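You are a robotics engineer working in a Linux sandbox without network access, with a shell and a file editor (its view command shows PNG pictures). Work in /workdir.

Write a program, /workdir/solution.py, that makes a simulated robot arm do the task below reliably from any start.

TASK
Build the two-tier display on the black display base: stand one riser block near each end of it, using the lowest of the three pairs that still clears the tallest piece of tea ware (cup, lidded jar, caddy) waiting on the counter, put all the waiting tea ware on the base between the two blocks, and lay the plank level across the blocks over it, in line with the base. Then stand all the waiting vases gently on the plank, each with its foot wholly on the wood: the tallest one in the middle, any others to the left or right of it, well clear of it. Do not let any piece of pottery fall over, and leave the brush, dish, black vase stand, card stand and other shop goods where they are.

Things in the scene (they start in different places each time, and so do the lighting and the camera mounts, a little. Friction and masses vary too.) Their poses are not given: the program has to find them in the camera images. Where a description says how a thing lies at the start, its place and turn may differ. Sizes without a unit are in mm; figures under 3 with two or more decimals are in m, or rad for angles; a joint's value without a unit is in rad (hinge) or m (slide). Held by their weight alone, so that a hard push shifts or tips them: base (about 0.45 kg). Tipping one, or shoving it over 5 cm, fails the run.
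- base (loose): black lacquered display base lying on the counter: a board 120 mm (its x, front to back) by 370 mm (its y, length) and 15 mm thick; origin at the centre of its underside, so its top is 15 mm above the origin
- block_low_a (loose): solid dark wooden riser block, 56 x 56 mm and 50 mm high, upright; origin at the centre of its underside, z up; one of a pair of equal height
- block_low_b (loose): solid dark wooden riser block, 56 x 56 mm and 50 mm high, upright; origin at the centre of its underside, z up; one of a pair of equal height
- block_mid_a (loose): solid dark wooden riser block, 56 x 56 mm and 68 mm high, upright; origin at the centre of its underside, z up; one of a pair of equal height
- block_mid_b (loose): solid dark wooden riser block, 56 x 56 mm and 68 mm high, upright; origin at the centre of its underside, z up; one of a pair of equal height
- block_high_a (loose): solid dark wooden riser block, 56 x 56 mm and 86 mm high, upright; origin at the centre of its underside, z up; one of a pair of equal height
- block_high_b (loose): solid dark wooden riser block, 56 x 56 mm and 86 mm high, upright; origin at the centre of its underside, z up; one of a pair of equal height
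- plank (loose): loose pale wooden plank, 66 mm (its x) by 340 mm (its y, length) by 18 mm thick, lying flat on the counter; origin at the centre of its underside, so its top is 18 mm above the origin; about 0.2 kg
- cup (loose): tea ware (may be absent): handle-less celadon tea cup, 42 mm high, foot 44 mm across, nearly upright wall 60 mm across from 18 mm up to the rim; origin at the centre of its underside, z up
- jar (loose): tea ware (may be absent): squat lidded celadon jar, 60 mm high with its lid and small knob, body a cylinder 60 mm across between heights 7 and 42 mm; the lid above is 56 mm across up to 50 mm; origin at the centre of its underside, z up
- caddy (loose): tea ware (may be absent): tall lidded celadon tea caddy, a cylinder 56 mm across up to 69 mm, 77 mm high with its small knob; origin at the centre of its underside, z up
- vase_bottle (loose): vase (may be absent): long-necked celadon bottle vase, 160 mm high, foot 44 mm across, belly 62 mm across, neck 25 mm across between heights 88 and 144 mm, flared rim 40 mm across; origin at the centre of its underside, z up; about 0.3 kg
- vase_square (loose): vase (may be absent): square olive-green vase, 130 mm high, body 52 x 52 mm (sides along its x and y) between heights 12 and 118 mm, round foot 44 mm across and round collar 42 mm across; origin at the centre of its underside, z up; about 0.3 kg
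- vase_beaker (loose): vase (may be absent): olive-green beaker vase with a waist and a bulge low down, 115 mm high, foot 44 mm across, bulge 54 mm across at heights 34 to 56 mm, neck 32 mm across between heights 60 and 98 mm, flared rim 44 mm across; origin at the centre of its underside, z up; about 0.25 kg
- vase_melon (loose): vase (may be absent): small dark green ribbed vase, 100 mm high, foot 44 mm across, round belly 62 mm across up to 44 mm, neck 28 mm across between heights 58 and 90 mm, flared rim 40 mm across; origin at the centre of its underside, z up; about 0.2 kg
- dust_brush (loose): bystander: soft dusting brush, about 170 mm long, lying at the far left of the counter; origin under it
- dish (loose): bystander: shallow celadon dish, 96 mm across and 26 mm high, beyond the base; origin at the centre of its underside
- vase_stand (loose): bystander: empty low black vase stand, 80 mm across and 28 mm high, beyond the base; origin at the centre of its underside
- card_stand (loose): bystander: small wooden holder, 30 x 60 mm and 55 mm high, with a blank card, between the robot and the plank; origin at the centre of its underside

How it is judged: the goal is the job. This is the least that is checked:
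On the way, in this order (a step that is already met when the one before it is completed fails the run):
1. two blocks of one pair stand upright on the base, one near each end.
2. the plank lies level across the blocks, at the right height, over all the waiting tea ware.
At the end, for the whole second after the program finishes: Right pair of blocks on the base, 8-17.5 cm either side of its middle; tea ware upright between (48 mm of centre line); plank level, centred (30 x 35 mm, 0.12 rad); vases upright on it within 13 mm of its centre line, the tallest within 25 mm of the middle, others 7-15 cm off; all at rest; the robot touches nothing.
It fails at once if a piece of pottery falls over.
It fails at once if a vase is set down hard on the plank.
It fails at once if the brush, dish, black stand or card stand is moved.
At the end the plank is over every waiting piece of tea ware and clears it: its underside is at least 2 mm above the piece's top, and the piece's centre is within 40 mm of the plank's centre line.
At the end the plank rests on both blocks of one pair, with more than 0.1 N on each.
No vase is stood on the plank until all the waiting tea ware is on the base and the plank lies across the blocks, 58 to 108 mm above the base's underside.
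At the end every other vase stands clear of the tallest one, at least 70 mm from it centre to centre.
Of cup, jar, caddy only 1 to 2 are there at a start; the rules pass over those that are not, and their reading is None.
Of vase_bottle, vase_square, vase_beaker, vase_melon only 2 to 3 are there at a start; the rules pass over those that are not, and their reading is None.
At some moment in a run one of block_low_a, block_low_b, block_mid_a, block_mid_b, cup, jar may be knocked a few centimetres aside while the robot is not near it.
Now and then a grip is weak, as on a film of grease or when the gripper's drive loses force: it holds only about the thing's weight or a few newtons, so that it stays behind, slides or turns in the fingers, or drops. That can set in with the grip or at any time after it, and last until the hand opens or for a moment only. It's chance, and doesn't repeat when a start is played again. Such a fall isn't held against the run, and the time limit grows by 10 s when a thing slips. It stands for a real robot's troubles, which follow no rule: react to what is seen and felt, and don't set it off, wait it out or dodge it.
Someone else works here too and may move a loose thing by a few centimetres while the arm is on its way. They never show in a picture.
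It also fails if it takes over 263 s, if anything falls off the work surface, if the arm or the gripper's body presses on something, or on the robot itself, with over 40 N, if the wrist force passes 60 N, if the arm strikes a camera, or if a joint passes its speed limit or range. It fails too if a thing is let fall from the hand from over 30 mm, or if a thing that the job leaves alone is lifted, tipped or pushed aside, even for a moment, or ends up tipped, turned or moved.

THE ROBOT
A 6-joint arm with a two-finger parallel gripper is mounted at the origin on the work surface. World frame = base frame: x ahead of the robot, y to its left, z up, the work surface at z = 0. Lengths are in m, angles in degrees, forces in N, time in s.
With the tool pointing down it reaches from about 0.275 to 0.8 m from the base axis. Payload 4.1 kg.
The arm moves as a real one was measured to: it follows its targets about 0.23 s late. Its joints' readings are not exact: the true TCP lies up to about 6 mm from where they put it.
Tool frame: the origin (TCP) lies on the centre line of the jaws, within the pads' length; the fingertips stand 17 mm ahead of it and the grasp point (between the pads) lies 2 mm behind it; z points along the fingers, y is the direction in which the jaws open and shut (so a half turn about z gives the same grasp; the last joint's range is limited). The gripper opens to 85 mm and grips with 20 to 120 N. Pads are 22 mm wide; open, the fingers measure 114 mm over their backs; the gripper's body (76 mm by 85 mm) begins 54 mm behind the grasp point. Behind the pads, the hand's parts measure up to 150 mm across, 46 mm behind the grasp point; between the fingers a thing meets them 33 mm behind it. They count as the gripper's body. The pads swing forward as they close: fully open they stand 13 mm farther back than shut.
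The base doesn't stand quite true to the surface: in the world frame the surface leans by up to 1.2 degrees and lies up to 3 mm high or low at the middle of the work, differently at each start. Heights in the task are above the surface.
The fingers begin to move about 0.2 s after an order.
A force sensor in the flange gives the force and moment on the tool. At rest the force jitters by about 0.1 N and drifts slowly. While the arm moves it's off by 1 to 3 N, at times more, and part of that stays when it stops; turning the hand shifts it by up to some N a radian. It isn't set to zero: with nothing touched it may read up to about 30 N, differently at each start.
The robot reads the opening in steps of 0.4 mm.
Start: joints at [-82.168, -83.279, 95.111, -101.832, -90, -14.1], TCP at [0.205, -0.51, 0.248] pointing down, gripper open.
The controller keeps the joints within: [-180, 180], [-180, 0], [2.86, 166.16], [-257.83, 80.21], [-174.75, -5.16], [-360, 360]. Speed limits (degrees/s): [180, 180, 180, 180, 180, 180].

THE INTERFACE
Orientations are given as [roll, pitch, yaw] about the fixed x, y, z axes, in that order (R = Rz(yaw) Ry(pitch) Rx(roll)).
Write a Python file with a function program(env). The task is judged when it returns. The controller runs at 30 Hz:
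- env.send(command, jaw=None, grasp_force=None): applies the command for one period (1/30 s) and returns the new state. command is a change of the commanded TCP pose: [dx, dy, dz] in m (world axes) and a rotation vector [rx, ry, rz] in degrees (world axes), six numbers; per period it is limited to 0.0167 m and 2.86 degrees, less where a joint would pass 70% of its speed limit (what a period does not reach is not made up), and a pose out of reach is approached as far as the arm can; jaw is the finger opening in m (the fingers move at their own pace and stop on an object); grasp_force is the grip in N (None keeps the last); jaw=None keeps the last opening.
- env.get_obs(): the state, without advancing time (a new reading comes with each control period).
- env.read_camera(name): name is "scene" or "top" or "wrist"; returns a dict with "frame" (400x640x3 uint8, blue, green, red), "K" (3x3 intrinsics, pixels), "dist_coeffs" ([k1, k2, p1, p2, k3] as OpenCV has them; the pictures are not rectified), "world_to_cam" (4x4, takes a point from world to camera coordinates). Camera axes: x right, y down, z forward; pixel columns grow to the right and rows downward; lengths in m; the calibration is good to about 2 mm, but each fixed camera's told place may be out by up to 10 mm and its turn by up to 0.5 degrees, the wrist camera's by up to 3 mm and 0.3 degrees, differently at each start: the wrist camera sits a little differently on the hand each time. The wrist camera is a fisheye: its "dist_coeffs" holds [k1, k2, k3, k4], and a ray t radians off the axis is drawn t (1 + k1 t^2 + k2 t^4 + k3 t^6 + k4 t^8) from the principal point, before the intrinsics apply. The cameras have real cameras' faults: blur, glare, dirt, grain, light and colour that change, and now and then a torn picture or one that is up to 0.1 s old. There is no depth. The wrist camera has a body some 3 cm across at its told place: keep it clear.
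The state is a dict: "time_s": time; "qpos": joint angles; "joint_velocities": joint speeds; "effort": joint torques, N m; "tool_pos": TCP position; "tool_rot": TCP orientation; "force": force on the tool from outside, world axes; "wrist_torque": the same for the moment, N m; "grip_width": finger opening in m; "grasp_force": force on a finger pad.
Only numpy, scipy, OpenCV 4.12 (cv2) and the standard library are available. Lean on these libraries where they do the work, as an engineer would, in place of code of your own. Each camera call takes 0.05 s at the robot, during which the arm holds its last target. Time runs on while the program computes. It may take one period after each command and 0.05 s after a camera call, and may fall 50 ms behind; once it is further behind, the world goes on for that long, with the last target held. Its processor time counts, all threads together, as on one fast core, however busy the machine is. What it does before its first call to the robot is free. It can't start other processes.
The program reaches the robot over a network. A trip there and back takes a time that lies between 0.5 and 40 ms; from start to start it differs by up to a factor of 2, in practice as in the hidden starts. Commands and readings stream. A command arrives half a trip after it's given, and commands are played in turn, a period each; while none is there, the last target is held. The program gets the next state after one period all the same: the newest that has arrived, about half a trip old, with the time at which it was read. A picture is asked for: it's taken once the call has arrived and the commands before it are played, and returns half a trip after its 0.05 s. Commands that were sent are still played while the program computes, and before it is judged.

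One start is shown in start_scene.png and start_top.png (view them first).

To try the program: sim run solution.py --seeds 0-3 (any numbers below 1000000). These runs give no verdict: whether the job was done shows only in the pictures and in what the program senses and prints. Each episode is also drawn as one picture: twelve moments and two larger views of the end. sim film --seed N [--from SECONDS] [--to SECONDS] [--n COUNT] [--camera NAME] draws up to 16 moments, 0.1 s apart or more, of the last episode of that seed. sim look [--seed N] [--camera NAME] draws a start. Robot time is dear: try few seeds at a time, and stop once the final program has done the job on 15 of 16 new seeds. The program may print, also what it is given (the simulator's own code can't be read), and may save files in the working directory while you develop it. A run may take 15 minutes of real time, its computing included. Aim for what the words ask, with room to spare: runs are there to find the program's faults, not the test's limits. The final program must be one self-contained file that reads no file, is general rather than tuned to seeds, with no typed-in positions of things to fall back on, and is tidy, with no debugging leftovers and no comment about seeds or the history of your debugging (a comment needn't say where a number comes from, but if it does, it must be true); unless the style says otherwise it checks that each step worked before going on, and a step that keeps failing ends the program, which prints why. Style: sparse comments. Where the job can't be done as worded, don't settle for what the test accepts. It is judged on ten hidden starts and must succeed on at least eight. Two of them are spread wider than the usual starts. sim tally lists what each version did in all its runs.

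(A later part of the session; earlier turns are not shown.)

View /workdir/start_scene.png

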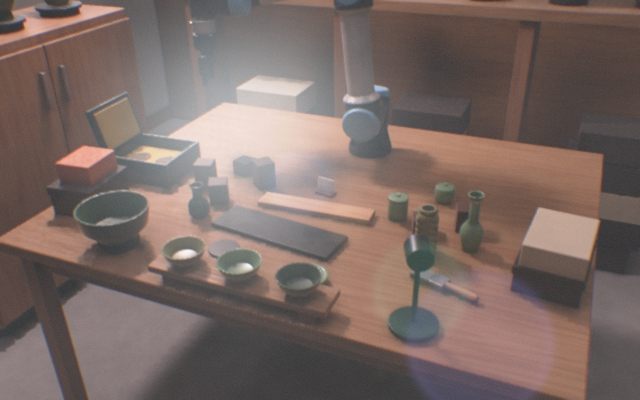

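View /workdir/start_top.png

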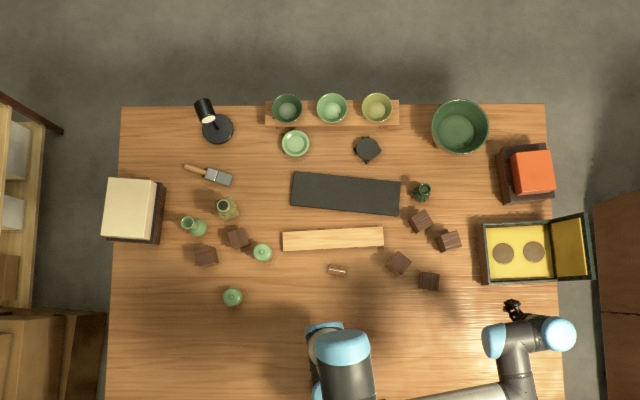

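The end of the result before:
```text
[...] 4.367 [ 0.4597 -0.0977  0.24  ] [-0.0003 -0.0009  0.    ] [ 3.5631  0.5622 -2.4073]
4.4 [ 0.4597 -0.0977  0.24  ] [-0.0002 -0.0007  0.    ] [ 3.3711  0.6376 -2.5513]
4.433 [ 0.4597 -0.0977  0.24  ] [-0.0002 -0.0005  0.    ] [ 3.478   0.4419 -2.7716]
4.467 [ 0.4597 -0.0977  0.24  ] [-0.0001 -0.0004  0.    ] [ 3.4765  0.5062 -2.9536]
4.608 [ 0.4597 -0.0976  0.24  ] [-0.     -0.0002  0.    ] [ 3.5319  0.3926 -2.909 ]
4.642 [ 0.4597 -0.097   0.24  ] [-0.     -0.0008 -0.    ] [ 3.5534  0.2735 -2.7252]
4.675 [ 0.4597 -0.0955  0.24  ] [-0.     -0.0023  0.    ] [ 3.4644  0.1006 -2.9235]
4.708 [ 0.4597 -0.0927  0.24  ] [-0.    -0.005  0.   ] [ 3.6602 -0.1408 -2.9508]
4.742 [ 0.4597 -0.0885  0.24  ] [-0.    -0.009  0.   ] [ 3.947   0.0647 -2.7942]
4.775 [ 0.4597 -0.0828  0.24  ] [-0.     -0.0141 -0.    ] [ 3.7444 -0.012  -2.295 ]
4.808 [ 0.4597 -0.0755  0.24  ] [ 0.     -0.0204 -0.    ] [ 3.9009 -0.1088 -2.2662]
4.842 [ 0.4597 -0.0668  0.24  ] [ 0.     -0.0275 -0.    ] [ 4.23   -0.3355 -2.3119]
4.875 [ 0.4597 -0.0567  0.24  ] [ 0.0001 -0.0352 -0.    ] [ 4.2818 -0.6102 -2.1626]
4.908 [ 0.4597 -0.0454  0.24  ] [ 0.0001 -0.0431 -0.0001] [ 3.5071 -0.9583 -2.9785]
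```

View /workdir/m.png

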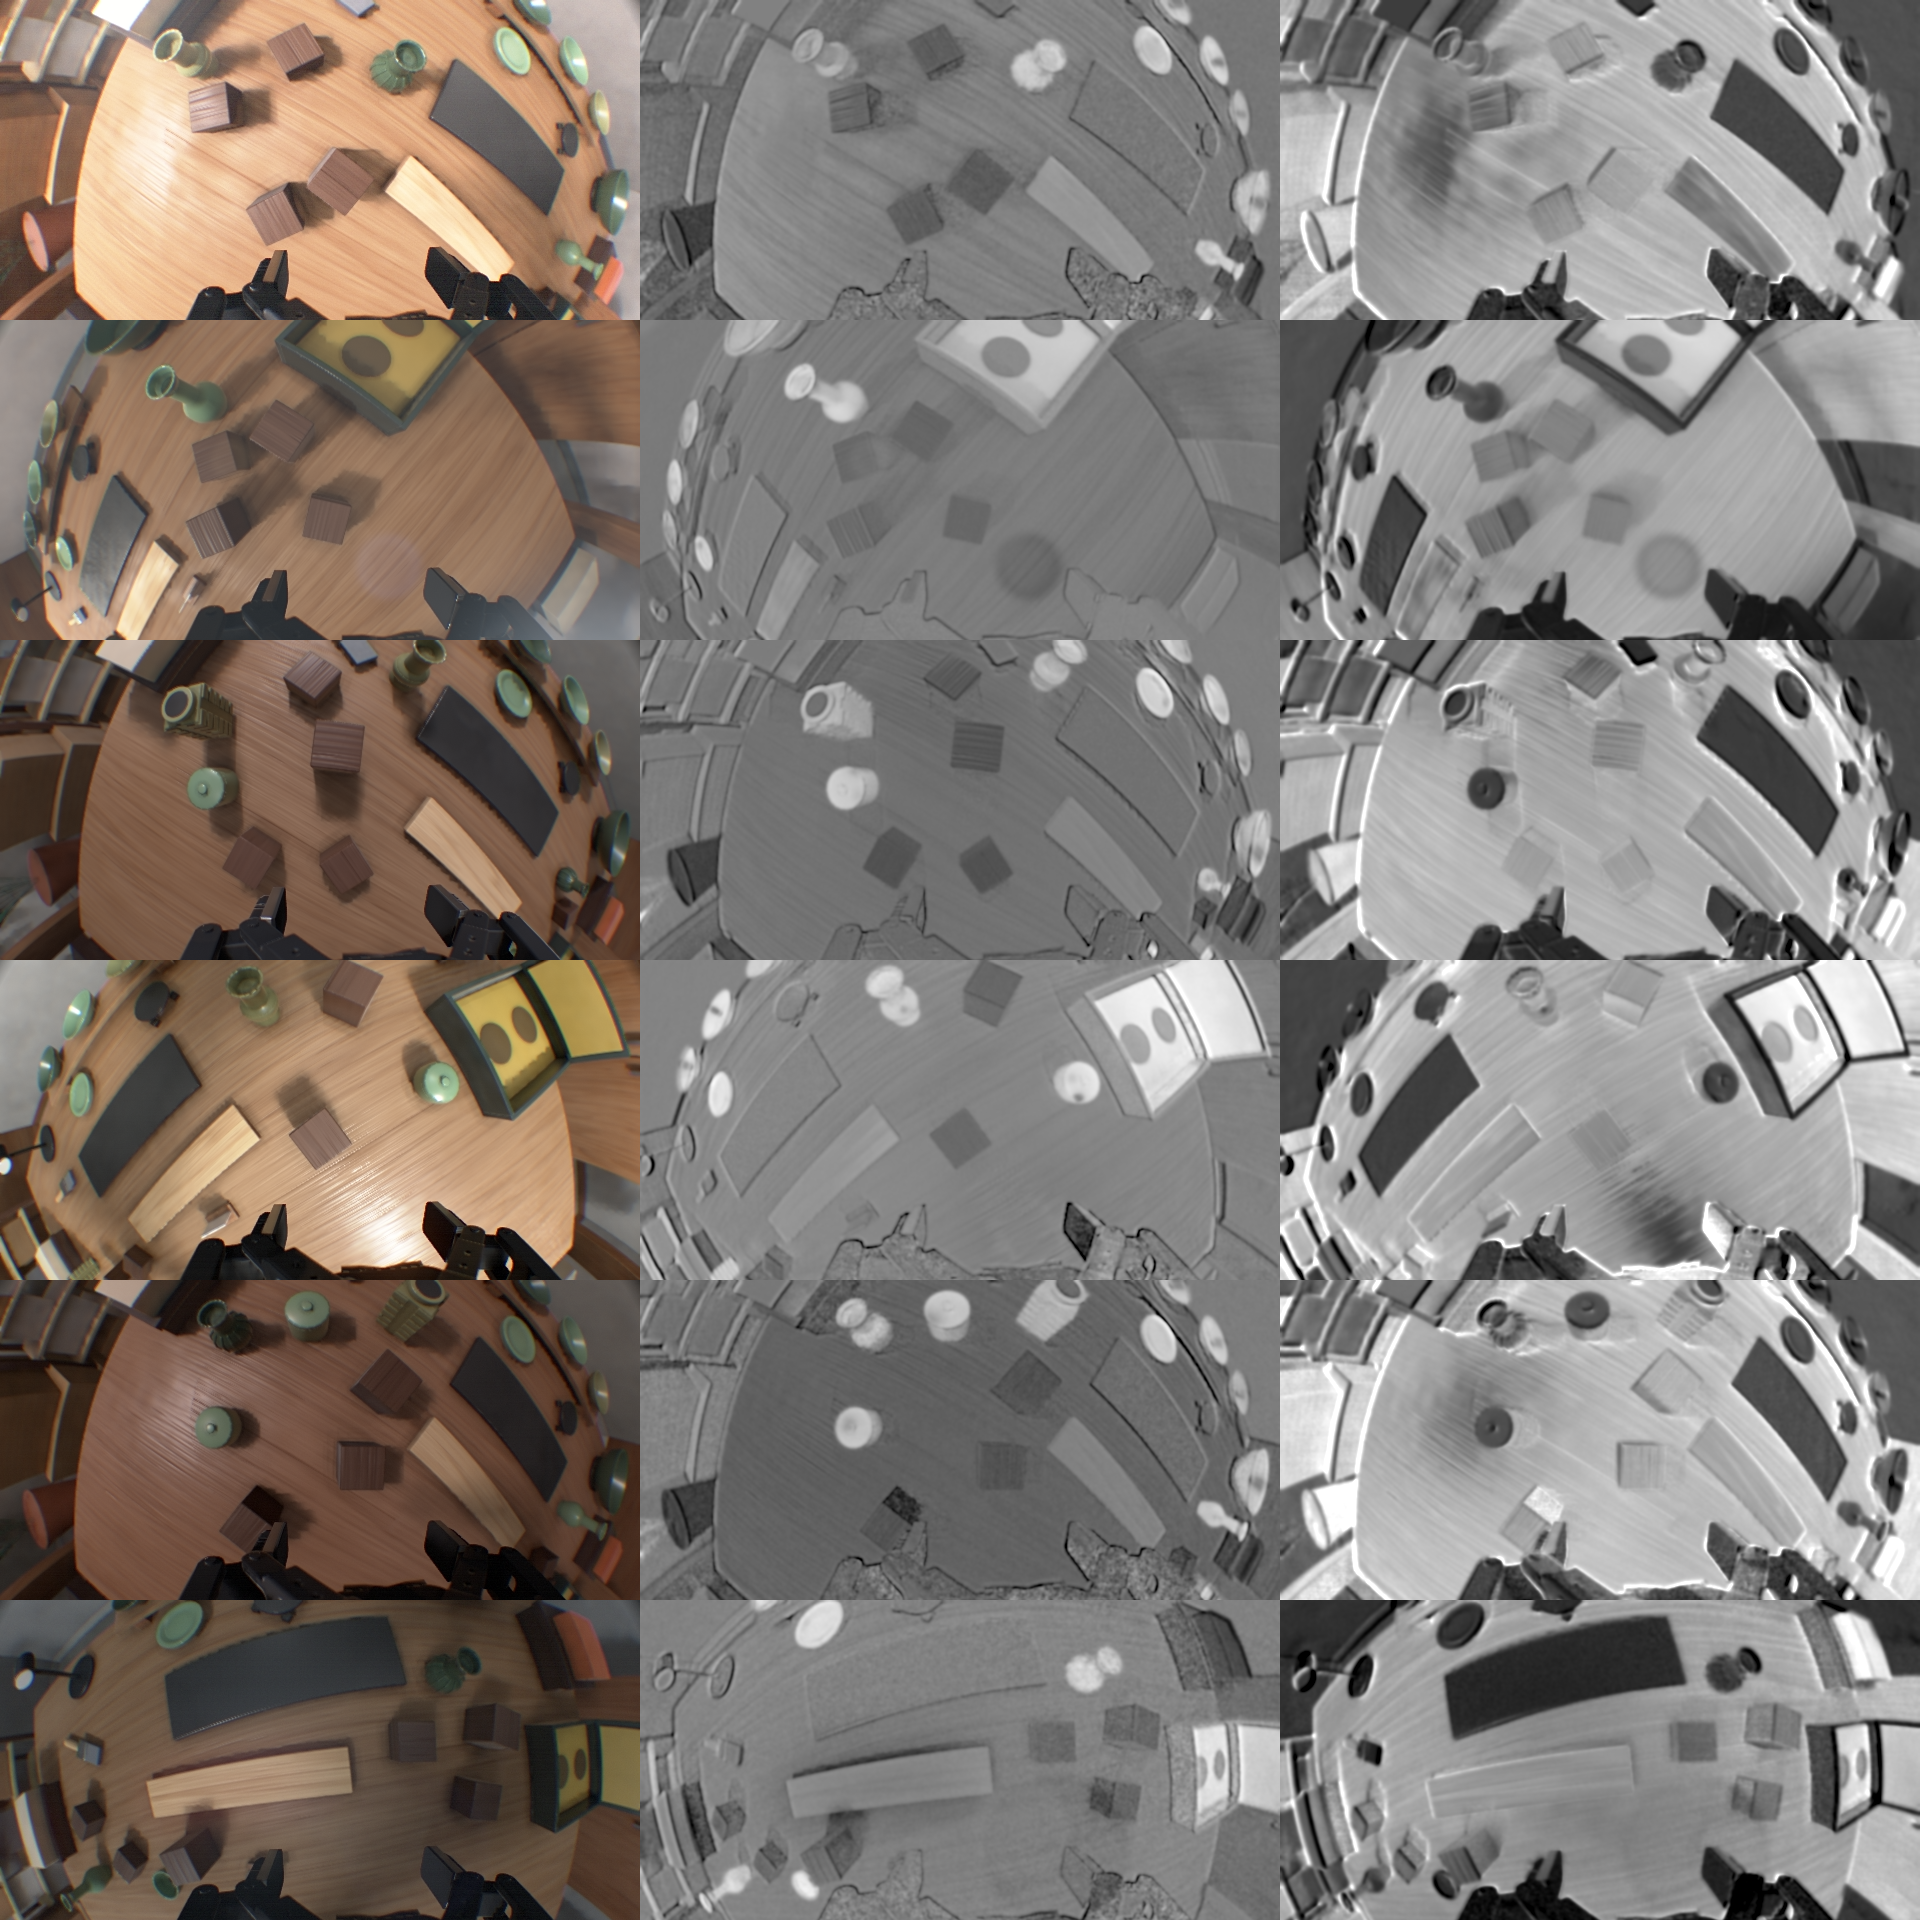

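```bash
cd /workdir; cat > dev/p1_vision.py <<'E'
"""Builds the two-tier pottery display, finding everything with the wrist camera."""
from dataclasses import dataclass

import cv2
import numpy as np
from scipy import ndimage
from scipy.spatial.transform import Rotation

cv2.setNumThreads(1)
MM = 1e-3


class Failure(Exception):
    pass


# ---------------------------------------------------------------- shapes

# Directions in (brightness, green, warmth) in which a thing differs from what lies behind it.
GREEN, BROWN, PALE, BLACK, WARM = (np.array(t, np.float32) for t in
                                   ((0, 1, 0), (-.15, -1.3, 0), (.6, .8, 0), (-.3, 0, -.6), (0, -.5, .7)))


class Kind:
    """An upright box (size x, size y, from z, to z) and/or turned profile ((radius, z), ...), in mm."""

    def __init__(self, name, role, tint, grip, depth, box=None, profile=None):
        self.name, self.role, self.tint = name, role, tint
        self.grip = grip * MM
        self.box = self.rings = None
        self.height = self.radius = 0
        if box:
            self.box = np.array([[-box[0] / 2, -box[1] / 2, box[2]], [box[0] / 2, box[1] / 2, box[3]]]) * MM
            self.height, self.radius = self.box[1, 2], np.hypot(*self.box[1, :2])
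        if profile:
            r, z = np.array(profile).T * MM
            levels = np.union1d(z, np.arange(z[0], z[-1], 4 * MM))
            self.rings = np.interp(levels, z, r), levels
            self.height, self.radius = max(self.height, z[-1]), max(self.radius, r.max())
        self.grasp_height = self.height - depth * MM
        self.period = None if not box else 90 if box[0] == box[1] else 180


BLOCKS = [Kind(f"{name} block", "block", BROWN, 56, 16, box=(56, 56, 0, height))
          for name, height in (("low", 50), ("mid", 68), ("high", 86))]
POTTERY = [
    Kind("cup", "tea", GREEN, 60, 16, profile=((22, 0), (27, 8), (29.5, 18), (30, 42))),
    Kind("jar", "tea", GREEN, 60, 27, profile=((24, 0), (30, 7), (30, 42), (28, 43), (28, 50), (6, 53), (6, 60))),
    Kind("caddy", "tea", GREEN, 56, 24, profile=((26, 0), (28, 3), (28, 69), (6, 70), (6, 77))),
    Kind("bottle vase", "vase", GREEN, 40, 12,
         profile=((22, 0), (29, 14), (31, 28), (31, 45), (26, 62), (16, 78), (12.5, 88), (12.5, 144), (20, 157), (20, 160))),
    Kind("square vase", "vase", GREEN, 52, 28, box=(52, 52, 12, 118), profile=((21, 118), (21, 130))),
    Kind("beaker vase", "vase", GREEN, 44, 12,
         profile=((22, 0), (18, 28), (27, 34), (27, 56), (16, 60), (16, 98), (22, 112), (22, 115))),
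    Kind("melon vase", "vase", GREEN, 40, 12,
         profile=((22, 0), (29, 10), (31, 22), (30, 36), (26, 46), (14, 58), (14, 90), (20, 97), (20, 100))),
]
PLANK = Kind("plank", "plank", PALE, 66, 3, box=(66, 340, 0, 18))
BASE = Kind("base", "base", BLACK, 120, 0, box=(120, 370, 0, 15))


def turn(degrees):
    c, s = np.cos(np.radians(degrees)), np.sin(np.radians(degrees))
    return np.array([[c, -s, 0], [s, c, 0], [0, 0, 1]])


def wrap(angle, period=360):
    return (angle + period / 2) % period - period / 2


def rigid(shift=(0, 0, 0), rotvec=(0, 0, 0)):
    T = np.eye(4)
    T[:3, :3], T[:3, 3] = Rotation.from_rotvec(rotvec).as_matrix(), shift
    return T


def apply(T, points):
    return points @ T[:3, :3].T + T[:3, 3]


def box_edges(box, eye):
    """Points, tangents and outline flags of the edges that face the eye."""
    facing = np.array([eye < box[0], eye > box[1]])
    points, tangents, outline = [], [], []
    for axis, a, b in ((0, 1, 2), (1, 0, 2), (2, 0, 1)):
        length = box[1, axis] - box[0, axis]
        n = max(2, int(length / (.006 if length < .1 else .010)))
        for i, j in ((0, 0), (0, 1), (1, 0), (1, 1)):
            faces = int(facing[i, a]) + int(facing[j, b])
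            if faces and length > .03:
                p = np.empty((n, 3))
                p[:, axis] = np.linspace(box[0, axis] + .004, box[1, axis] - .004, n)
                p[:, a], p[:, b] = box[i, a], box[j, b]
                points.append(p)
                tangents.append(np.tile(np.eye(3)[axis], (n, 1)))
                outline.append(np.full(n, faces == 1))
    points, tangents = np.vstack(points), np.vstack(tangents)
    normals = np.cross(tangents, points - eye)
    normals *= np.sign(np.sum(normals * (points - box.mean(0)), 1))[:, None]
    return points, normals, np.concatenate(outline)


def ring_edges(rings, eye, n=28):
    """The outline of a turned body: the envelope of its rings as cast on z = 0 from the eye."""
    r, z = rings
    reach = np.hypot(*eye[:2])
    along = -eye[:2] / max(reach, 1e-9)
    scale = eye[2] / np.maximum(eye[2] - z, .02)
    centre, radius = reach * scale, r * scale
    lo, hi = (centre - radius).min(), (centre + radius).max()
    t = lo + (hi - lo) * (1 - np.cos(np.linspace(.01, np.pi - .01, 120))) / 2
    half = radius ** 2 - (t[:, None] - centre) ** 2
    ring = half.argmax(1)
    arc = np.r_[0, np.cumsum(np.hypot(np.diff(t), np.diff(np.sqrt(np.maximum(half.max(1), 0)))))]
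    pick = np.searchsorted(arc, (np.arange(n) + .5) / n * arc[-1])
    ring = ring[pick]
    angle = np.arccos(np.clip((t[pick] - centre[ring]) / radius[ring], -1, 1))
    angle, ring = np.r_[angle, -angle] + np.arctan2(along[1], along[0]), np.r_[ring, ring]
    out = np.c_[np.cos(angle), np.sin(angle), np.zeros(2 * n)]
    points = out * r[ring, None] + z[ring, None] * [0, 0, 1]
    normals = np.cross(np.cross([0, 0, 1], out), eye - points)
    return points, normals, np.ones(2 * n, bool)


def hidden_by_box(box, eye, points):
    ray = points - eye
    t = (box[:, None] - eye) / np.where(ray == 0, 1e-9, ray)
    enter, leave = t.min(0).max(1), t.max(0).min(1)
    return (enter < leave) & (enter < 1) & (leave > 0)


def hidden_by_rings(rings, eye, points, margin):
    r, z = rings
    t = (z - eye[2]) / (points[:, 2:] - eye[2])
    xy = eye[:2] + t[..., None] * (points[:, None, :2] - eye[:2])
    return ((np.hypot(xy[..., 0], xy[..., 1]) < r + margin) & (t < 1)).any(1)


@dataclass(eq=False)
class Thing:
    """Pose in the counter's frame: the centre of the underside, and yaw in degrees."""
    kind: Kind
    pos: np.ndarray
    yaw: float = 0.
    score: float = 0.

    def local(self, points):
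        return (points - self.pos) @ turn(self.yaw)

    def world(self, points):
        return np.asarray(points) @ turn(self.yaw).T + self.pos

    @property
    def top(self):
        return self.pos[2] + self.kind.height

    @property
    def tint(self):
        return WARM if self.kind.role == "block" and self.pos[2] > .008 else self.kind.tint

    def edges(self, eye):
        """Visible edge points, outward normals across the line of sight, and outline flags."""
        k, eye = self.kind, self.local(eye)
        if k.box is None:
            points, normals, outline = ring_edges(k.rings, eye)
        elif k.rings is None:
            points, normals, outline = box_edges(k.box, eye)
        else:
            body, collar = box_edges(k.box, eye), ring_edges(k.rings, eye, 10)
            keep = np.r_[body[2] & ~hidden_by_rings(k.rings, eye, body[0], 0),
                         ~hidden_by_box(k.box, eye, 2 * collar[0] - eye)]
            points, normals, outline = (np.concatenate(pair)[keep] for pair in zip(body, collar))
        normals = normals / np.linalg.norm(normals, axis=1, keepdims=True)
        return self.world(points), normals @ turn(self.yaw).T, outline

    def hides(self, eye, points):
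        k, eye, points = self.kind, self.local(eye), self.local(points)
        hidden = np.zeros(len(points), bool)
        if k.box is not None:
            hidden |= hidden_by_box(k.box + np.array([[-3, -3, 0], [3, 3, -2]]) * MM, eye, points)
        if k.rings is not None:
            hidden |= hidden_by_rings(k.rings, eye, points, 3 * MM)
        return hidden

    def distance(self, points):
        """Signed distance to the solid; a turned body counts as wide as anything above that level."""
        k, p = self.kind, self.local(points)
        d = np.full(p.shape[:-1], np.inf)
        if k.box is not None:
            q = np.abs(p - k.box.mean(0)) - (k.box[1] - k.box[0]) / 2
            d = np.linalg.norm(np.maximum(q, 0), axis=-1) + np.minimum(q.max(-1), 0)
        if k.rings is not None:
            r, z = k.rings
            side = np.hypot(p[..., 0], p[..., 1]) - np.interp(p[..., 2], z, np.maximum.accumulate(r[::-1])[::-1])
            above = p[..., 2] - z[-1]
            d = np.minimum(d, np.where(above > 0, np.hypot(np.maximum(side, 0), above), side))
        return d


# ---------------------------------------------------------------- pictures

# Where the hand shows in the wrist picture.
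OPEN_HAND = np.array([(148, 400), (160, 350), (196, 278), (240, 274), (264, 241), (296, 241), (298, 305), (335, 312),
                      (415, 308), (440, 306), (416, 282), (418, 238), (452, 238), (482, 264), (520, 268), (584, 330),
                      (592, 400)])
FULL_HAND = np.array([(148, 400), (160, 350), (196, 270), (262, 212), (450, 212), (520, 262), (584, 330), (592, 400)])


def sample(image, uv, border=cv2.BORDER_REPLICATE):
    flat = uv.reshape(-1, 2).astype(np.float32)
    padded = np.zeros((-(-len(flat) // 256) * 256 or 256, 2), np.float32)
    padded[:len(flat)] = flat
    values = cv2.remap(image, padded.reshape(-1, 256, 2), None, cv2.INTER_LINEAR, borderMode=border)
    return values.reshape(len(padded), -1)[:len(flat)].reshape(uv.shape[:-1] + image.shape[2:])


class View:
    """One wrist picture as (brightness, green, warmth) channels, with the camera's pose."""

    def __init__(self, shot, rig, hand=OPEN_HAND):
        self.K, self.dist = np.asarray(shot["K"], float), np.asarray(shot["dist_coeffs"], float)
        self.told, self.rig = np.asarray(shot["world_to_cam"], float), rig
        self.nudge = np.eye(4)
        image = cv2.GaussianBlur(shot["frame"].astype(np.float32), (0, 0), .9)
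        image *= 120 / max(np.median(image[40:240:4, 120:520:4, 1]), 1)
        b, g, r = cv2.split(np.log(image + 16))
        self.colour = cv2.merge([(b + g + r) / 3, 5 * (g - (b + r) / 2), 1.2 * (r - b)])
        self.colour -= np.median(self.colour[40:240:4, 120:520:4], (0, 1))
        self.clear = np.zeros(image.shape[:2], np.float32)
        self.clear[4:-4, 4:-4] = 1
        cv2.fillPoly(self.clear, [hand], 0)

    @property
    def to_cam(self):
        return self.nudge @ self.rig.mount @ self.told @ self.rig.counter

    @property
    def eye(self):
        return np.linalg.inv(self.to_cam)[:3, 3]

    def project(self, points):
        p = apply(self.to_cam, points.reshape(-1, 3))
        flat = p[:, :2] / np.maximum(p[:, 2:], 1e-3)
        return cv2.fisheye.distortPoints(flat[None], self.K, self.dist).reshape(points.shape[:-1] + (2,))

    def sees(self, uv):
        central = np.hypot(uv[..., 0] - self.K[0, 2], uv[..., 1] - self.K[1, 2]) < 1.05 * self.K[0, 0]
        return central & (sample(self.clear, uv, cv2.BORDER_CONSTANT) > .99)

    def trace(self, thing, others=()):
        """The thing's edges in the picture, or None if too little of it shows."""
        eye = self.eye
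        points, normals, outline = thing.edges(eye)
        keep = self.sees(self.project(points))
        for other in others:
            if other is not thing and keep.any() and in_front(other, thing, eye):
                keep[keep] = ~other.hides(eye, points[keep])
        if keep.sum() < 8:
            return None
        T = self.to_cam
        in_cam = apply(T, points[keep])
        uv, jacobian = cv2.fisheye.projectPoints(in_cam[None], np.zeros(3), np.zeros(3), self.K, self.dist)
        by_point = jacobian[:, 11:14].reshape(-1, 2, 3) @ T[:3, :3]
        tangent = np.einsum("nij,nj->ni", by_point, np.cross(normals[keep], points[keep] - eye))
        normal = tangent[:, ::-1] * [1, -1] / np.linalg.norm(tangent, axis=1, keepdims=True)
        slope = np.einsum("ni,nij->nj", normal, by_point)
        sign = np.sign(np.sum(slope * normals[keep], 1))[:, None]
        return Trace(points[keep], uv[0], normal * sign, by_point, slope * sign, outline[keep], keep.mean())

    def contrast(self, uv, trace, tint, gap):
        """How much each place looks like the traced edge, from about 0 to 1."""
        step = sample(self.colour, uv - gap * trace.normal) - sample(self.colour, uv + gap * trace.normal)
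        size = np.sqrt(np.einsum("...i,...i", step, step))
        plain, tinted = size / (size + .25), step @ tint
        tinted = tinted / (np.abs(tinted) + .25)
        return np.where(trace.outline, .35 * plain + .65 * tinted, .6 * plain)


@dataclass
class Trace:
    points: np.ndarray
    uv: np.ndarray
    normal: np.ndarray
    by_point: np.ndarray
    slope: np.ndarray
    outline: np.ndarray
    share: float


def in_front(other, thing, eye):
    a, b = (t.pos + [0, 0, t.kind.height / 2] - eye for t in (other, thing))
    spread = sum(np.hypot(t.kind.radius, t.kind.height / 2) / np.linalg.norm(v) for t, v in ((other, a), (thing, b)))
    apart = np.arccos(np.clip(a @ b / np.linalg.norm(a) / np.linalg.norm(b), -1, 1))
    return other.top > thing.pos[2] + .006 and apart < 1.2 * spread


class Rig:
    """Corrections found by calibration: the camera's seat on the hand, and the counter's frame."""

    def __init__(self):
        self.mount, self.counter = np.eye(4), np.eye(4)


# ---------------------------------------------------------------- fitting

def support(thing, views, others=()):
    """Mean edge evidence for the thing's pose, and how many whole views' worth of it shows."""
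    total = seen = 0
    for view in views:
        trace = view.trace(thing, others)
        if trace:
            total += trace.share * view.contrast(trace.uv, trace, thing.tint, 1.5).mean()
            seen += trace.share
    return total / max(seen, .3), seen


def search(kind, pos, yaws, views, reach, step, others=(), keep_out=()):
    """The best pose on a grid around pos."""
    ticks = np.arange(-round(reach / step), round(reach / step) + 1) * step
    shifts = np.stack(np.meshgrid(ticks, ticks, [0.]), -1).reshape(-1, 3)
    free = np.ones(len(shifts), bool)
    for other in keep_out:
        free &= other.distance(pos + shifts + [0, 0, .012]) > .015
    shifts = shifts[free] if free.any() else shifts
    best = Thing(kind, pos.copy(), yaws[0], -1)
    for yaw in yaws:
        thing, total, seen = Thing(kind, pos, yaw), np.zeros(len(shifts)), np.zeros(len(shifts))
        for view in views:
            trace = view.trace(thing, others)
            if trace:
                uv = trace.uv + (trace.by_point @ shifts.T).transpose(2, 0, 1)
                gap = max(2., .7 * step * np.linalg.norm(trace.slope, axis=1).mean())
                shows = view.sees(uv) * trace.share
                total += (view.contrast(uv, trace, thing.tint, gap) * shows).mean(1)
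                seen += shows.mean(1)
        score = total / np.maximum(seen, max(.3, .7 * seen.max()))
        if score.max() > best.score:
            best = Thing(kind, pos + shifts[score.argmax()], yaw, score.max())
    return best


def match(view, trace, tint, reach):
    """Each edge point's offset along its normal to the edge in the picture, and a weight."""
    offsets = np.arange(-reach, reach + .1, .5)
    uv = trace.uv + offsets[:, None, None] * trace.normal
    strength = view.contrast(uv, trace, tint, 1.)
    index = (strength * (1 - .3 * (offsets[:, None] / reach) ** 2)).argmax(0).clip(1, len(offsets) - 2)
    before, peak, after = (strength[index + i, np.arange(len(index))] for i in (-1, 0, 1))
    fine = np.clip((after - before) / 2 / np.maximum(2 * peak - before - after, 1e-4), -1, 1)
    return offsets[index] + .5 * fine, np.clip(peak / .4, 0, 1) ** 2


def pose_columns(thing, trace):
    return np.c_[trace.slope, np.cross(trace.points - thing.pos, trace.slope)[:, 2]]


def robust_solve(A, b, weight, prior, drift, scale):
    """Least squares with a Cauchy loss; prior holds each unknown's spread, drift its distance from its mean."""
    x = np.zeros(A.shape[1])
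    for spread in (3 * scale, 1.5 * scale, scale):
        w = .15 * weight / (1 + ((b - A @ x) / spread) ** 2)
        x = np.linalg.solve((A.T * w) @ A + np.diag(prior ** -2.), (A.T * w) @ b - drift / prior ** 2)
    return x


def refine(thing, views, others=(), reaches=(5, 3, 2), z_spread=1e-5):
    z0 = thing.pos[2]
    prior = np.array([.02, .02, z_spread, .2 if thing.kind.period else 1e-5])
    for reach in reaches:
        rows = [(pose_columns(thing, trace), *match(view, trace, thing.tint, reach))
                for view in views if (trace := view.trace(thing, others))]
        if rows:
            A, b, weight = (np.concatenate(part) for part in zip(*rows))
            x = robust_solve(A, b, weight, prior, np.array([0, 0, thing.pos[2] - z0, 0]), reach / 3)
            thing.pos, thing.yaw = thing.pos + x[:3], thing.yaw + np.degrees(x[3])
    thing.score = support(thing, views, others)[0]
    return thing


def calibrate(things, views, rig, reaches):
    """Bundle adjustment of the camera's seat, the counter's plane, each view and every thing."""
    first_view, first_thing = 12, 12 + 6 * len(views)
    prior = np.concatenate([[.002] * 3, [.004] * 3, [1e-6, 1e-6, .005, .015, .015, 1e-6]]
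                           + [[.0004] * 3 + [.001] * 3] * len(views)
                           + [[.02, .02, 1e-5, .2 if t.kind.period else 1e-5] for t in things])
    total = np.zeros(len(prior))
    for reach in reaches:
        rows = []
        for i, view in enumerate(views):
            T = view.to_cam
            for j, thing in enumerate(things):
                if trace := view.trace(thing, things):
                    A = np.zeros((len(trace.uv), len(prior)))
                    slope = trace.slope @ T[:3, :3].T
                    A[:, :6] = np.c_[slope, np.cross(apply(T, trace.points), slope)]
                    A[:, 6:12] = np.c_[trace.slope, np.cross(trace.points, trace.slope)]
                    A[:, first_view + 6 * i:][:, :6] = A[:, :6]
                    A[:, first_thing + 4 * j:][:, :4] = pose_columns(thing, trace)
                    rows.append((A, *match(view, trace, thing.tint, reach)))
        A, b, weight = (np.concatenate(part) for part in zip(*rows))
        x = robust_solve(A, b, weight, prior, total, reach / 3)
        total[:first_thing] += x[:first_thing]
        rig.mount, rig.counter = rigid(x[:3], x[3:6]) @ rig.mount, rig.counter @ rigid(x[6:9], x[9:12])
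        for view, d in zip(views, x[first_view:first_thing].reshape(-1, 6)):
            view.nudge = rigid(d[:3], d[3:]) @ view.nudge
        for thing, d in zip(things, x[first_thing:].reshape(-1, 4)):
            thing.pos, thing.yaw = thing.pos + d[:3], thing.yaw + np.degrees(d[3])


# ---------------------------------------------------------------- finding things

CELL = .005
GRID = np.stack(np.meshgrid(np.arange(.15, .85, CELL), np.arange(-.68, .68, CELL), indexing="ij"), -1)


def overhead(views, z):
    """Every view's colours on the level z, as (view, x, y, channel); nan where it does not show."""
    points = np.dstack([GRID, np.full(GRID.shape[:2], z)])
    layers = []
    for view in views:
        uv = view.project(points)
        layers.append(np.where(view.sees(uv)[..., None], sample(view.colour, uv), np.nan))
    return np.array(layers)


def agreed(values, share):
    """The value that all but the given share of the views reach; 0 where fewer than two see it."""
    count = np.isfinite(values).sum(0)
    index = (share * np.maximum(count - 1, 0) + .25).astype(int)
    return np.where(count >= 2, np.take_along_axis(np.sort(values, 0), index[None], 0)[0], 0).astype(np.float32)


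def peaks(heat, floor, limit):
    radius = np.hypot(GRID[..., 0], GRID[..., 1])
    found = (heat == ndimage.maximum_filter(heat, 9)) & (heat > floor) & (radius > .25) & (radius < .82)
    return [np.r_[xy, 0] for xy in GRID[found][np.argsort(-heat[found])][:limit]]


def best_views(pos, views, count):
    views = [v for v in views if v.sees(v.project(pos + [[0, 0, .04]]))[0]]
    return sorted(views, key=lambda v: np.linalg.norm(v.eye - pos))[:count]


def find_board(kind, heat, views):
    """The base or plank: the turned rectangle whose inside stands out most from its surround."""
    nx, ny = ((kind.box[1, :2] - kind.box[0, :2]) / CELL).round().astype(int)
    core = np.zeros((101, 101), np.float32)
    core[50 - nx // 2:51 + nx // 2, 50 - ny // 2:51 + ny // 2] = 1
    rim = cv2.dilate(core, np.ones((9, 9))) - core
    best = []
    for yaw in range(-45, 46, 3):
        M = cv2.getRotationMatrix2D((50, 50), yaw, 1)
        response = cv2.filter2D(heat, -1, cv2.warpAffine(core / core.sum() - rim / rim.sum(), M, (101, 101)))
        best.append((response.max(), yaw, *GRID.reshape(-1, 2)[response.argmax()]))
    _, yaw, x, y = max(best)
    pos = np.array([x, y, 0])
    views = best_views(pos, views, 4)
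    return refine(search(kind, pos, yaw + np.arange(-3, 4, 1.5), views, .012, .004), views)


def identify(kinds, pos, views, others=()):
    """Each kind fitted near pos, the best first."""
    views, fits = best_views(pos, views, 5), []
    for kind in kinds:
        yaws = np.arange(0, 90, 10.) if kind.period else [0.]
        fits.append(refine(search(kind, pos, yaws, views[:4], .016, .004, others), views, others))
    return sorted(fits, key=lambda t: -t.score)


def find_things(views, rig):
    level = overhead(views, .016)
    base = find_board(BASE, agreed(level @ BLACK, .5).clip(0, .7), views)
    plank = find_board(PLANK, agreed(level @ PALE, .5).clip(0, .4), views)
    things = [base, plank]
    calibrate(things, views, rig, (6, 4))
    level = overhead(views, .03)
    for kinds, floor, limit in ((POTTERY, .25, 16), (BLOCKS, .06, 14)):
        heat = agreed(level @ kinds[0].tint, .25).clip(-.1, 1 if kinds is POTTERY else .5)
        heat = cv2.GaussianBlur(heat, (0, 0), 2.5) - cv2.GaussianBlur(heat, (0, 0), 10)
        fits = [identify(kinds, pos, views, things) for pos in peaks(heat, floor / 2, limit)]
        for f in fits: print(f[0].pos.round(3), [(t.kind.name, round(t.score, 2)) for t in f[:3]])
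        for thing in sorted((f[0] for f in fits), key=lambda t: -t.score):
            alone = all(t.distance(thing.pos + [0, 0, .012]) > .015 for t in things)
            if thing.score > .35 and alone:
                things.append(thing)
    calibrate(things, views, rig, (4, 3, 2))
    return things
E
cat > dev/t1.py <<'E'
import sys,pickle,time
sys.path.insert(0,'dev')
from p1_vision import *
np.set_printoptions(precision=4,suppress=True,legacy='1.25')
def draw(view,frame,things,s=2):
    I=cv2.resize(frame,None,fx=s,fy=s,interpolation=cv2.INTER_CUBIC)
    for t in things:
        tr=view.trace(t,things)
        if tr:
            for p in tr.uv: cv2.circle(I,tuple(((p+.5)*s-.5).round().astype(int)),1,(0,0,255),-1)
    return I
if __name__=='__main__':
  for k in sys.argv[1:]:
    S,_=pickle.load(open(f'dev/data/a{k}.pkl','rb'))
    rig=Rig();t0=time.process_time()
    sh=S[5::2];V=[View(s,rig) for s in sh]
    T=find_things(V,rig);print('time',time.process_time()-t0)
    for t in T: print('  ',t.kind.name,t.pos,round(t.yaw,1),np.round(support(t,V,T),2))
    for M in (rig.mount,rig.counter): print(M[:3,3]*1000,Rotation.from_matrix(M[:3,:3]).as_rotvec(degrees=True))
    print(np.array([v.nudge[:3,3]*1000 for v in V]).std(0))
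    I=[draw(V[i],sh[i]['frame'],T)[:640,100:1180] for i in (1,2,3,4)]
    cv2.imwrite(f'o{k}.png',np.vstack([np.hstack(I[:2]),np.hstack(I[2:])]))
E
OMP_NUM_THREADS=1 python3 dev/t1.py 0 2 3
```

```text
[ 0.605 -0.328  0.   ] [('bottle vase', 0.53), ('caddy', 0.44), ('cup', 0.43)]
[ 0.31  -0.364  0.   ] [('cup', 0.65), ('jar', 0.64), ('caddy', 0.45)]
[ 0.482 -0.616  0.   ] [('square vase', 0.42), ('melon vase', 0.37), ('bottle vase', 0.35)]
[ 0.798  0.113 -0.   ] [('square vase', 0.47), ('bottle vase', 0.39), ('cup', 0.36)]
[ 0.364 -0.653 -0.   ] [('caddy', 0.3), ('melon vase', 0.29), ('cup', 0.29)]
[ 0.798  0.117 -0.   ] [('square vase', 0.45), ('jar', 0.41), ('bottle vase', 0.39)]
[0.589 0.278 0.   ] [('melon vase', 0.47), ('cup', 0.42), ('jar', 0.36)]
[ 0.465  0.533 -0.   ] [('beaker vase', 0.41), ('melon vase', 0.28), ('caddy', 0.24)]
[ 0.47   0.149 -0.   ] [('cup', 0.19), ('jar', 0.17), ('melon vase', 0.17)]
[ 0.455 -0.117 -0.   ] [('cup', 0.21), ('jar', 0.2), ('square vase', 0.16)]
[ 0.538  0.401 -0.   ] [('low block', 0.44), ('mid block', 0.29), ('high block', 0.26)]
[ 0.417  0.453 -0.   ] [('mid block', 0.46), ('low block', 0.38), ('high block', 0.33)]
[ 0.432 -0.309 -0.   ] [('high block', 0.41), ('mid block', 0.32), ('low block', 0.32)]
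[ 0.466 -0.399  0.   ] [('low block', 0.38), ('mid block', 0.28), ('high block', 0.24)]
[ 0.337  0.307 -0.   ] [('mid block', 0.38), ('low block', 0.29), ('high block', 0.26)]
[ 0.42   0.264 -0.   ] [('high block', 0.4), ('mid block', 0.31), ('low block', 0.28)]
[ 0.588  0.58  -0.   ] [('low block', 0.2), ('mid block', 0.19), ('high block', 0.18)]
[ 0.786 -0.131  0.   ] [('high block', 0.27), ('low block', 0.26), ('mid block', 0.17)]
[ 0.593  0.218 -0.   ] [('low block', 0.17), ('mid block', 0.16), ('high block', 0.13)]
[0.821 0.029 0.   ] [('mid block', 0.15), ('low block', 0.14), ('high block', 0.14)]
[ 0.539 -0.574 -0.   ] [('high block', 0.22), ('low block', 0.19), ('mid block', 0.17)]
[0.678 0.383 0.   ] [('low block', 0.26), ('mid block', 0.25), ('high block', 0.24)]
[ 0.514 -0.101 -0.   ] [('low block', 0.14), ('mid block', 0.11), ('high block', 0.11)]
[ 0.646  0.167 -0.   ] [('low block', 0.11), ('high block', 0.1), ('mid block', 0.1)]
time 2.67932602
   base [ 0.6525  0.0119 -0.    ] 6.4 [0.49 7.11]
   plank [0.4606 0.0195 0.    ] -3.8 [0.49 6.11]
   cup [ 0.31   -0.3653  0.    ] 0.0 [0.65 3.  ]
   bottle vase [ 0.6051 -0.3307  0.    ] -0.0 [0.58 3.82]
   melon vase [0.5915 0.2769 0.    ] 0.0 [0.39 7.37]
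   square vase [ 0.799   0.1124 -0.    ] 5.3 [0.52 2.45]
   square vase [ 0.4807 -0.6142  0.    ] -3.3 [0.31 1.4 ]
   beaker vase [0.4675 0.5294 0.    ] -0.0 [0.46 4.55]
   mid block [ 0.4189  0.4533 -0.    ] 36.7 [0.49 7.47]
   low block [ 0.541   0.4011 -0.    ] 60.4 [0.43 7.91]
   high block [ 0.4322 -0.3114 -0.    ] 30.6 [0.41 4.6 ]
   high block [ 0.4218  0.2632 -0.    ] 85.4 [0.38 7.89]
   mid block [ 0.3378  0.3063 -0.    ] 57.0 [0.42 6.36]
   low block [ 0.4651 -0.4013 -0.    ] 50.4 [0.43 4.32]
[-2.1249  4.5251  0.8904] [ 0.1433  0.2575 -0.316 ]
[-0.0066  0.0378  1.9892] [ 0.4113 -0.2097 -0.0019]
[0.2396 0.1279 0.0694]
[ 0.555 -0.37   0.   ] [('bottle vase', 0.59), ('caddy', 0.46), ('cup', 0.46)]
[0.771 0.157 0.   ] [('square vase', 0.4), ('jar', 0.39), ('cup', 0.36)]
[ 0.363 -0.645 -0.   ] [('melon vase', 0.3), ('square vase', 0.29), ('cup', 0.29)]
[ 0.475 -0.61   0.   ] [('bottle vase', 0.37), ('melon vase', 0.37), ('square vase', 0.36)]
[0.469 0.373 0.   ] [('cup', 0.58), ('jar', 0.54), ('caddy', 0.41)]
[0.531 0.294 0.   ] [('melon vase', 0.43), ('cup', 0.36), ('jar', 0.33)]
[ 0.503  0.177 -0.   ] [('jar', 0.17), ('square vase', 0.16), ('cup', 0.15)]
[ 0.414 -0.459 -0.   ] [('high block', 0.19), ('mid block', 0.17), ('low block', 0.16)]
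[ 0.31  -0.345 -0.   ] [('low block', 0.35), ('mid block', 0.26), ('high block', 0.24)]
[ 0.481 -0.321 -0.   ] [('mid block', 0.3), ('low block', 0.24), ('high block', 0.23)]
[ 0.383  0.414 -0.   ] [('mid block', 0.34), ('high block', 0.22), ('low block', 0.21)]
[ 0.423 -0.242 -0.   ] [('high block', 0.32), ('mid block', 0.25), ('low block', 0.22)]
[ 0.376  0.199 -0.   ] [('low block', 0.28), ('high block', 0.17), ('mid block', 0.16)]
[0.523 0.54  0.   ] [('low block', 0.1), ('high block', 0.09), ('mid block', 0.08)]
[0.472 0.551 0.   ] [('high block', 0.11), ('low block', 0.11), ('mid block', 0.1)]
[ 0.565 -0.023  0.   ] [('high block', 0.11), ('mid block', 0.11), ('low block', 0.1)]
[0.618 0.542 0.   ] [('low block', 0.14), ('high block', 0.13), ('mid block', 0.13)]
[ 0.548  0.163 -0.   ] [('high block', 0.12), ('low block', 0.12), ('mid block', 0.1)]
[ 0.775 -0.128  0.   ] [('high block', 0.22), ('low block', 0.17), ('mid block', 0.15)]
[ 0.167 -0.493  0.   ] [('low block', 0.07), ('mid block', 0.06), ('high block', 0.06)]
[ 0.52  0.25 -0.  ] [('low block', 0.16), ('mid block', 0.15), ('high block', 0.14)]
time 2.3998718869999998
   base [ 0.634   0.0356 -0.    ] -4.2 [0.45 7.1 ]
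   plank [ 0.4972  0.0531 -0.    ] -3.1 [0.5  7.04]
   bottle vase [ 0.5552 -0.3705  0.    ] 0.0 [0.61 4.16]
   cup [0.47   0.3728 0.    ] 0.0 [0.57 7.75]
   melon vase [0.5318 0.2941 0.    ] 0.0 [0.42 7.98]
   square vase [ 0.7719  0.156  -0.    ] 93.2 [0.47 3.27]
   bottle vase [ 0.4755 -0.6144  0.    ] -0.0 [0.31 0.89]
   low block [ 0.3097 -0.3454 -0.    ] 26.4 [0.35 2.69]
[-2.3574  4.0818  1.3717] [ 0.1474  0.4207 -0.1183]
[-0.0005 -0.0007 -1.4905] [ 0.7894 -0.2817 -0.0001]
[0.1105 0.0968 0.0654]
[ 0.377 -0.261 -0.   ] [('cup', 0.69), ('jar', 0.59), ('melon vase', 0.43)]
[ 0.475 -0.604  0.   ] [('square vase', 0.39), ('melon vase', 0.37), ('cup', 0.36)]
[ 0.623 -0.307 -0.   ] [('melon vase', 0.56), ('cup', 0.49), ('jar', 0.42)]
[ 0.367  0.433 -0.   ] [('caddy', 0.66), ('cup', 0.46), ('jar', 0.46)]
[0.795 0.11  0.   ] [('square vase', 0.47), ('jar', 0.41), ('bottle vase', 0.39)]
[0.796 0.104 0.   ] [('square vase', 0.47), ('bottle vase', 0.33), ('caddy', 0.3)]
[ 0.369 -0.613 -0.   ] [('square vase', 0.3), ('melon vase', 0.29), ('cup', 0.27)]
[0.663 0.288 0.   ] [('beaker vase', 0.5), ('cup', 0.36), ('melon vase', 0.34)]
[0.45  0.492 0.   ] [('square vase', 0.54), ('jar', 0.29), ('caddy', 0.27)]
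[0.447 0.633 0.   ] [('square vase', 0.25), ('caddy', 0.22), ('melon vase', 0.21)]
[ 0.487 -0.512 -0.   ] [('square vase', 0.34), ('caddy', 0.27), ('jar', 0.24)]
[ 0.484  0.12  -0.   ] [('square vase', 0.18), ('jar', 0.16), ('melon vase', 0.15)]
[ 0.467 -0.126  0.   ] [('jar', 0.2), ('cup', 0.18), ('caddy', 0.17)]
[ 0.365  0.211 -0.   ] [('low block', 0.46), ('mid block', 0.34), ('high block', 0.31)]
[ 0.308  0.332 -0.   ] [('mid block', 0.45), ('low block', 0.33), ('high block', 0.31)]
[ 0.563 -0.399 -0.   ] [('mid block', 0.47), ('low block', 0.36), ('high block', 0.34)]
[ 0.394 -0.394 -0.   ] [('high block', 0.43), ('mid block', 0.34), ('low block', 0.3)]
[ 0.493  0.311 -0.   ] [('high block', 0.44), ('mid block', 0.36), ('low block', 0.29)]
[0.569 0.393 0.   ] [('low block', 0.31), ('mid block', 0.25), ('high block', 0.22)]
[ 0.489  0.615 -0.   ] [('high block', 0.23), ('low block', 0.2), ('mid block', 0.19)]
[0.498 0.574 0.   ] [('mid block', 0.2), ('low block', 0.13), ('high block', 0.12)]
[ 0.775 -0.152  0.   ] [('low block', 0.24), ('high block', 0.22), ('mid block', 0.19)]
[0.6   0.155 0.   ] [('low block', 0.16), ('mid block', 0.15), ('high block', 0.14)]
[0.435 0.683 0.   ] [('low block', 0.29), ('mid block', 0.29), ('high block', 0.28)]
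[0.766 0.087 0.   ] [('low block', 0.19), ('mid block', 0.14), ('high block', 0.13)]
[ 0.425 -0.699  0.   ] [('mid block', 0.51), ('low block', 0.44), ('high block', 0.36)]
[ 0.529 -0.1   -0.   ] [('mid block', 0.12), ('low block', 0.12), ('high block', 0.11)]
time 2.7938666750000003
   base [0.6476 0.0376 0.    ] 1.0 [0.5  7.18]
   plank [ 0.4753 -0.0133 -0.    ] -4.7 [0.55 6.36]
   cup [ 0.3763 -0.2624  0.    ] -0.0 [0.68 3.16]
   caddy [0.3682 0.4331 0.    ] 0.0 [0.65 7.55]
   melon vase [ 0.6243 -0.3086  0.    ] 0.0 [0.57 5.52]
   square vase [0.4524 0.492  0.    ] 31.3 [0.55 6.09]
   beaker vase [0.6643 0.2882 0.    ] -0.0 [0.5  6.04]
   square vase [0.7953 0.1049 0.    ] 1.2 [0.54 2.53]
   square vase [ 0.4757 -0.6107  0.    ] 62.0 [0.28 1.88]
   mid block [ 0.4276 -0.7023  0.    ] 21.7 [0.46 0.56]
   mid block [ 0.5642 -0.4009 -0.    ] 51.7 [0.49 5.6 ]
   low block [ 0.366   0.2111 -0.    ] 66.2 [0.47 5.55]
   mid block [ 0.3085  0.3329 -0.    ] -2.1 [0.47 6.56]
   high block [ 0.4952  0.3107 -0.    ] 24.8 [0.46 8.  ]
   high block [ 0.3935 -0.3965 -0.    ] 15.9 [0.43 4.47]
[-2.9151  2.0936  2.2932] [ 0.1324  0.297  -0.2259]
[  0.0624   0.0078 -10.4635] [ 0.1635 -1.2288  0.0001]
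[0.2148 0.1561 0.0697]
```

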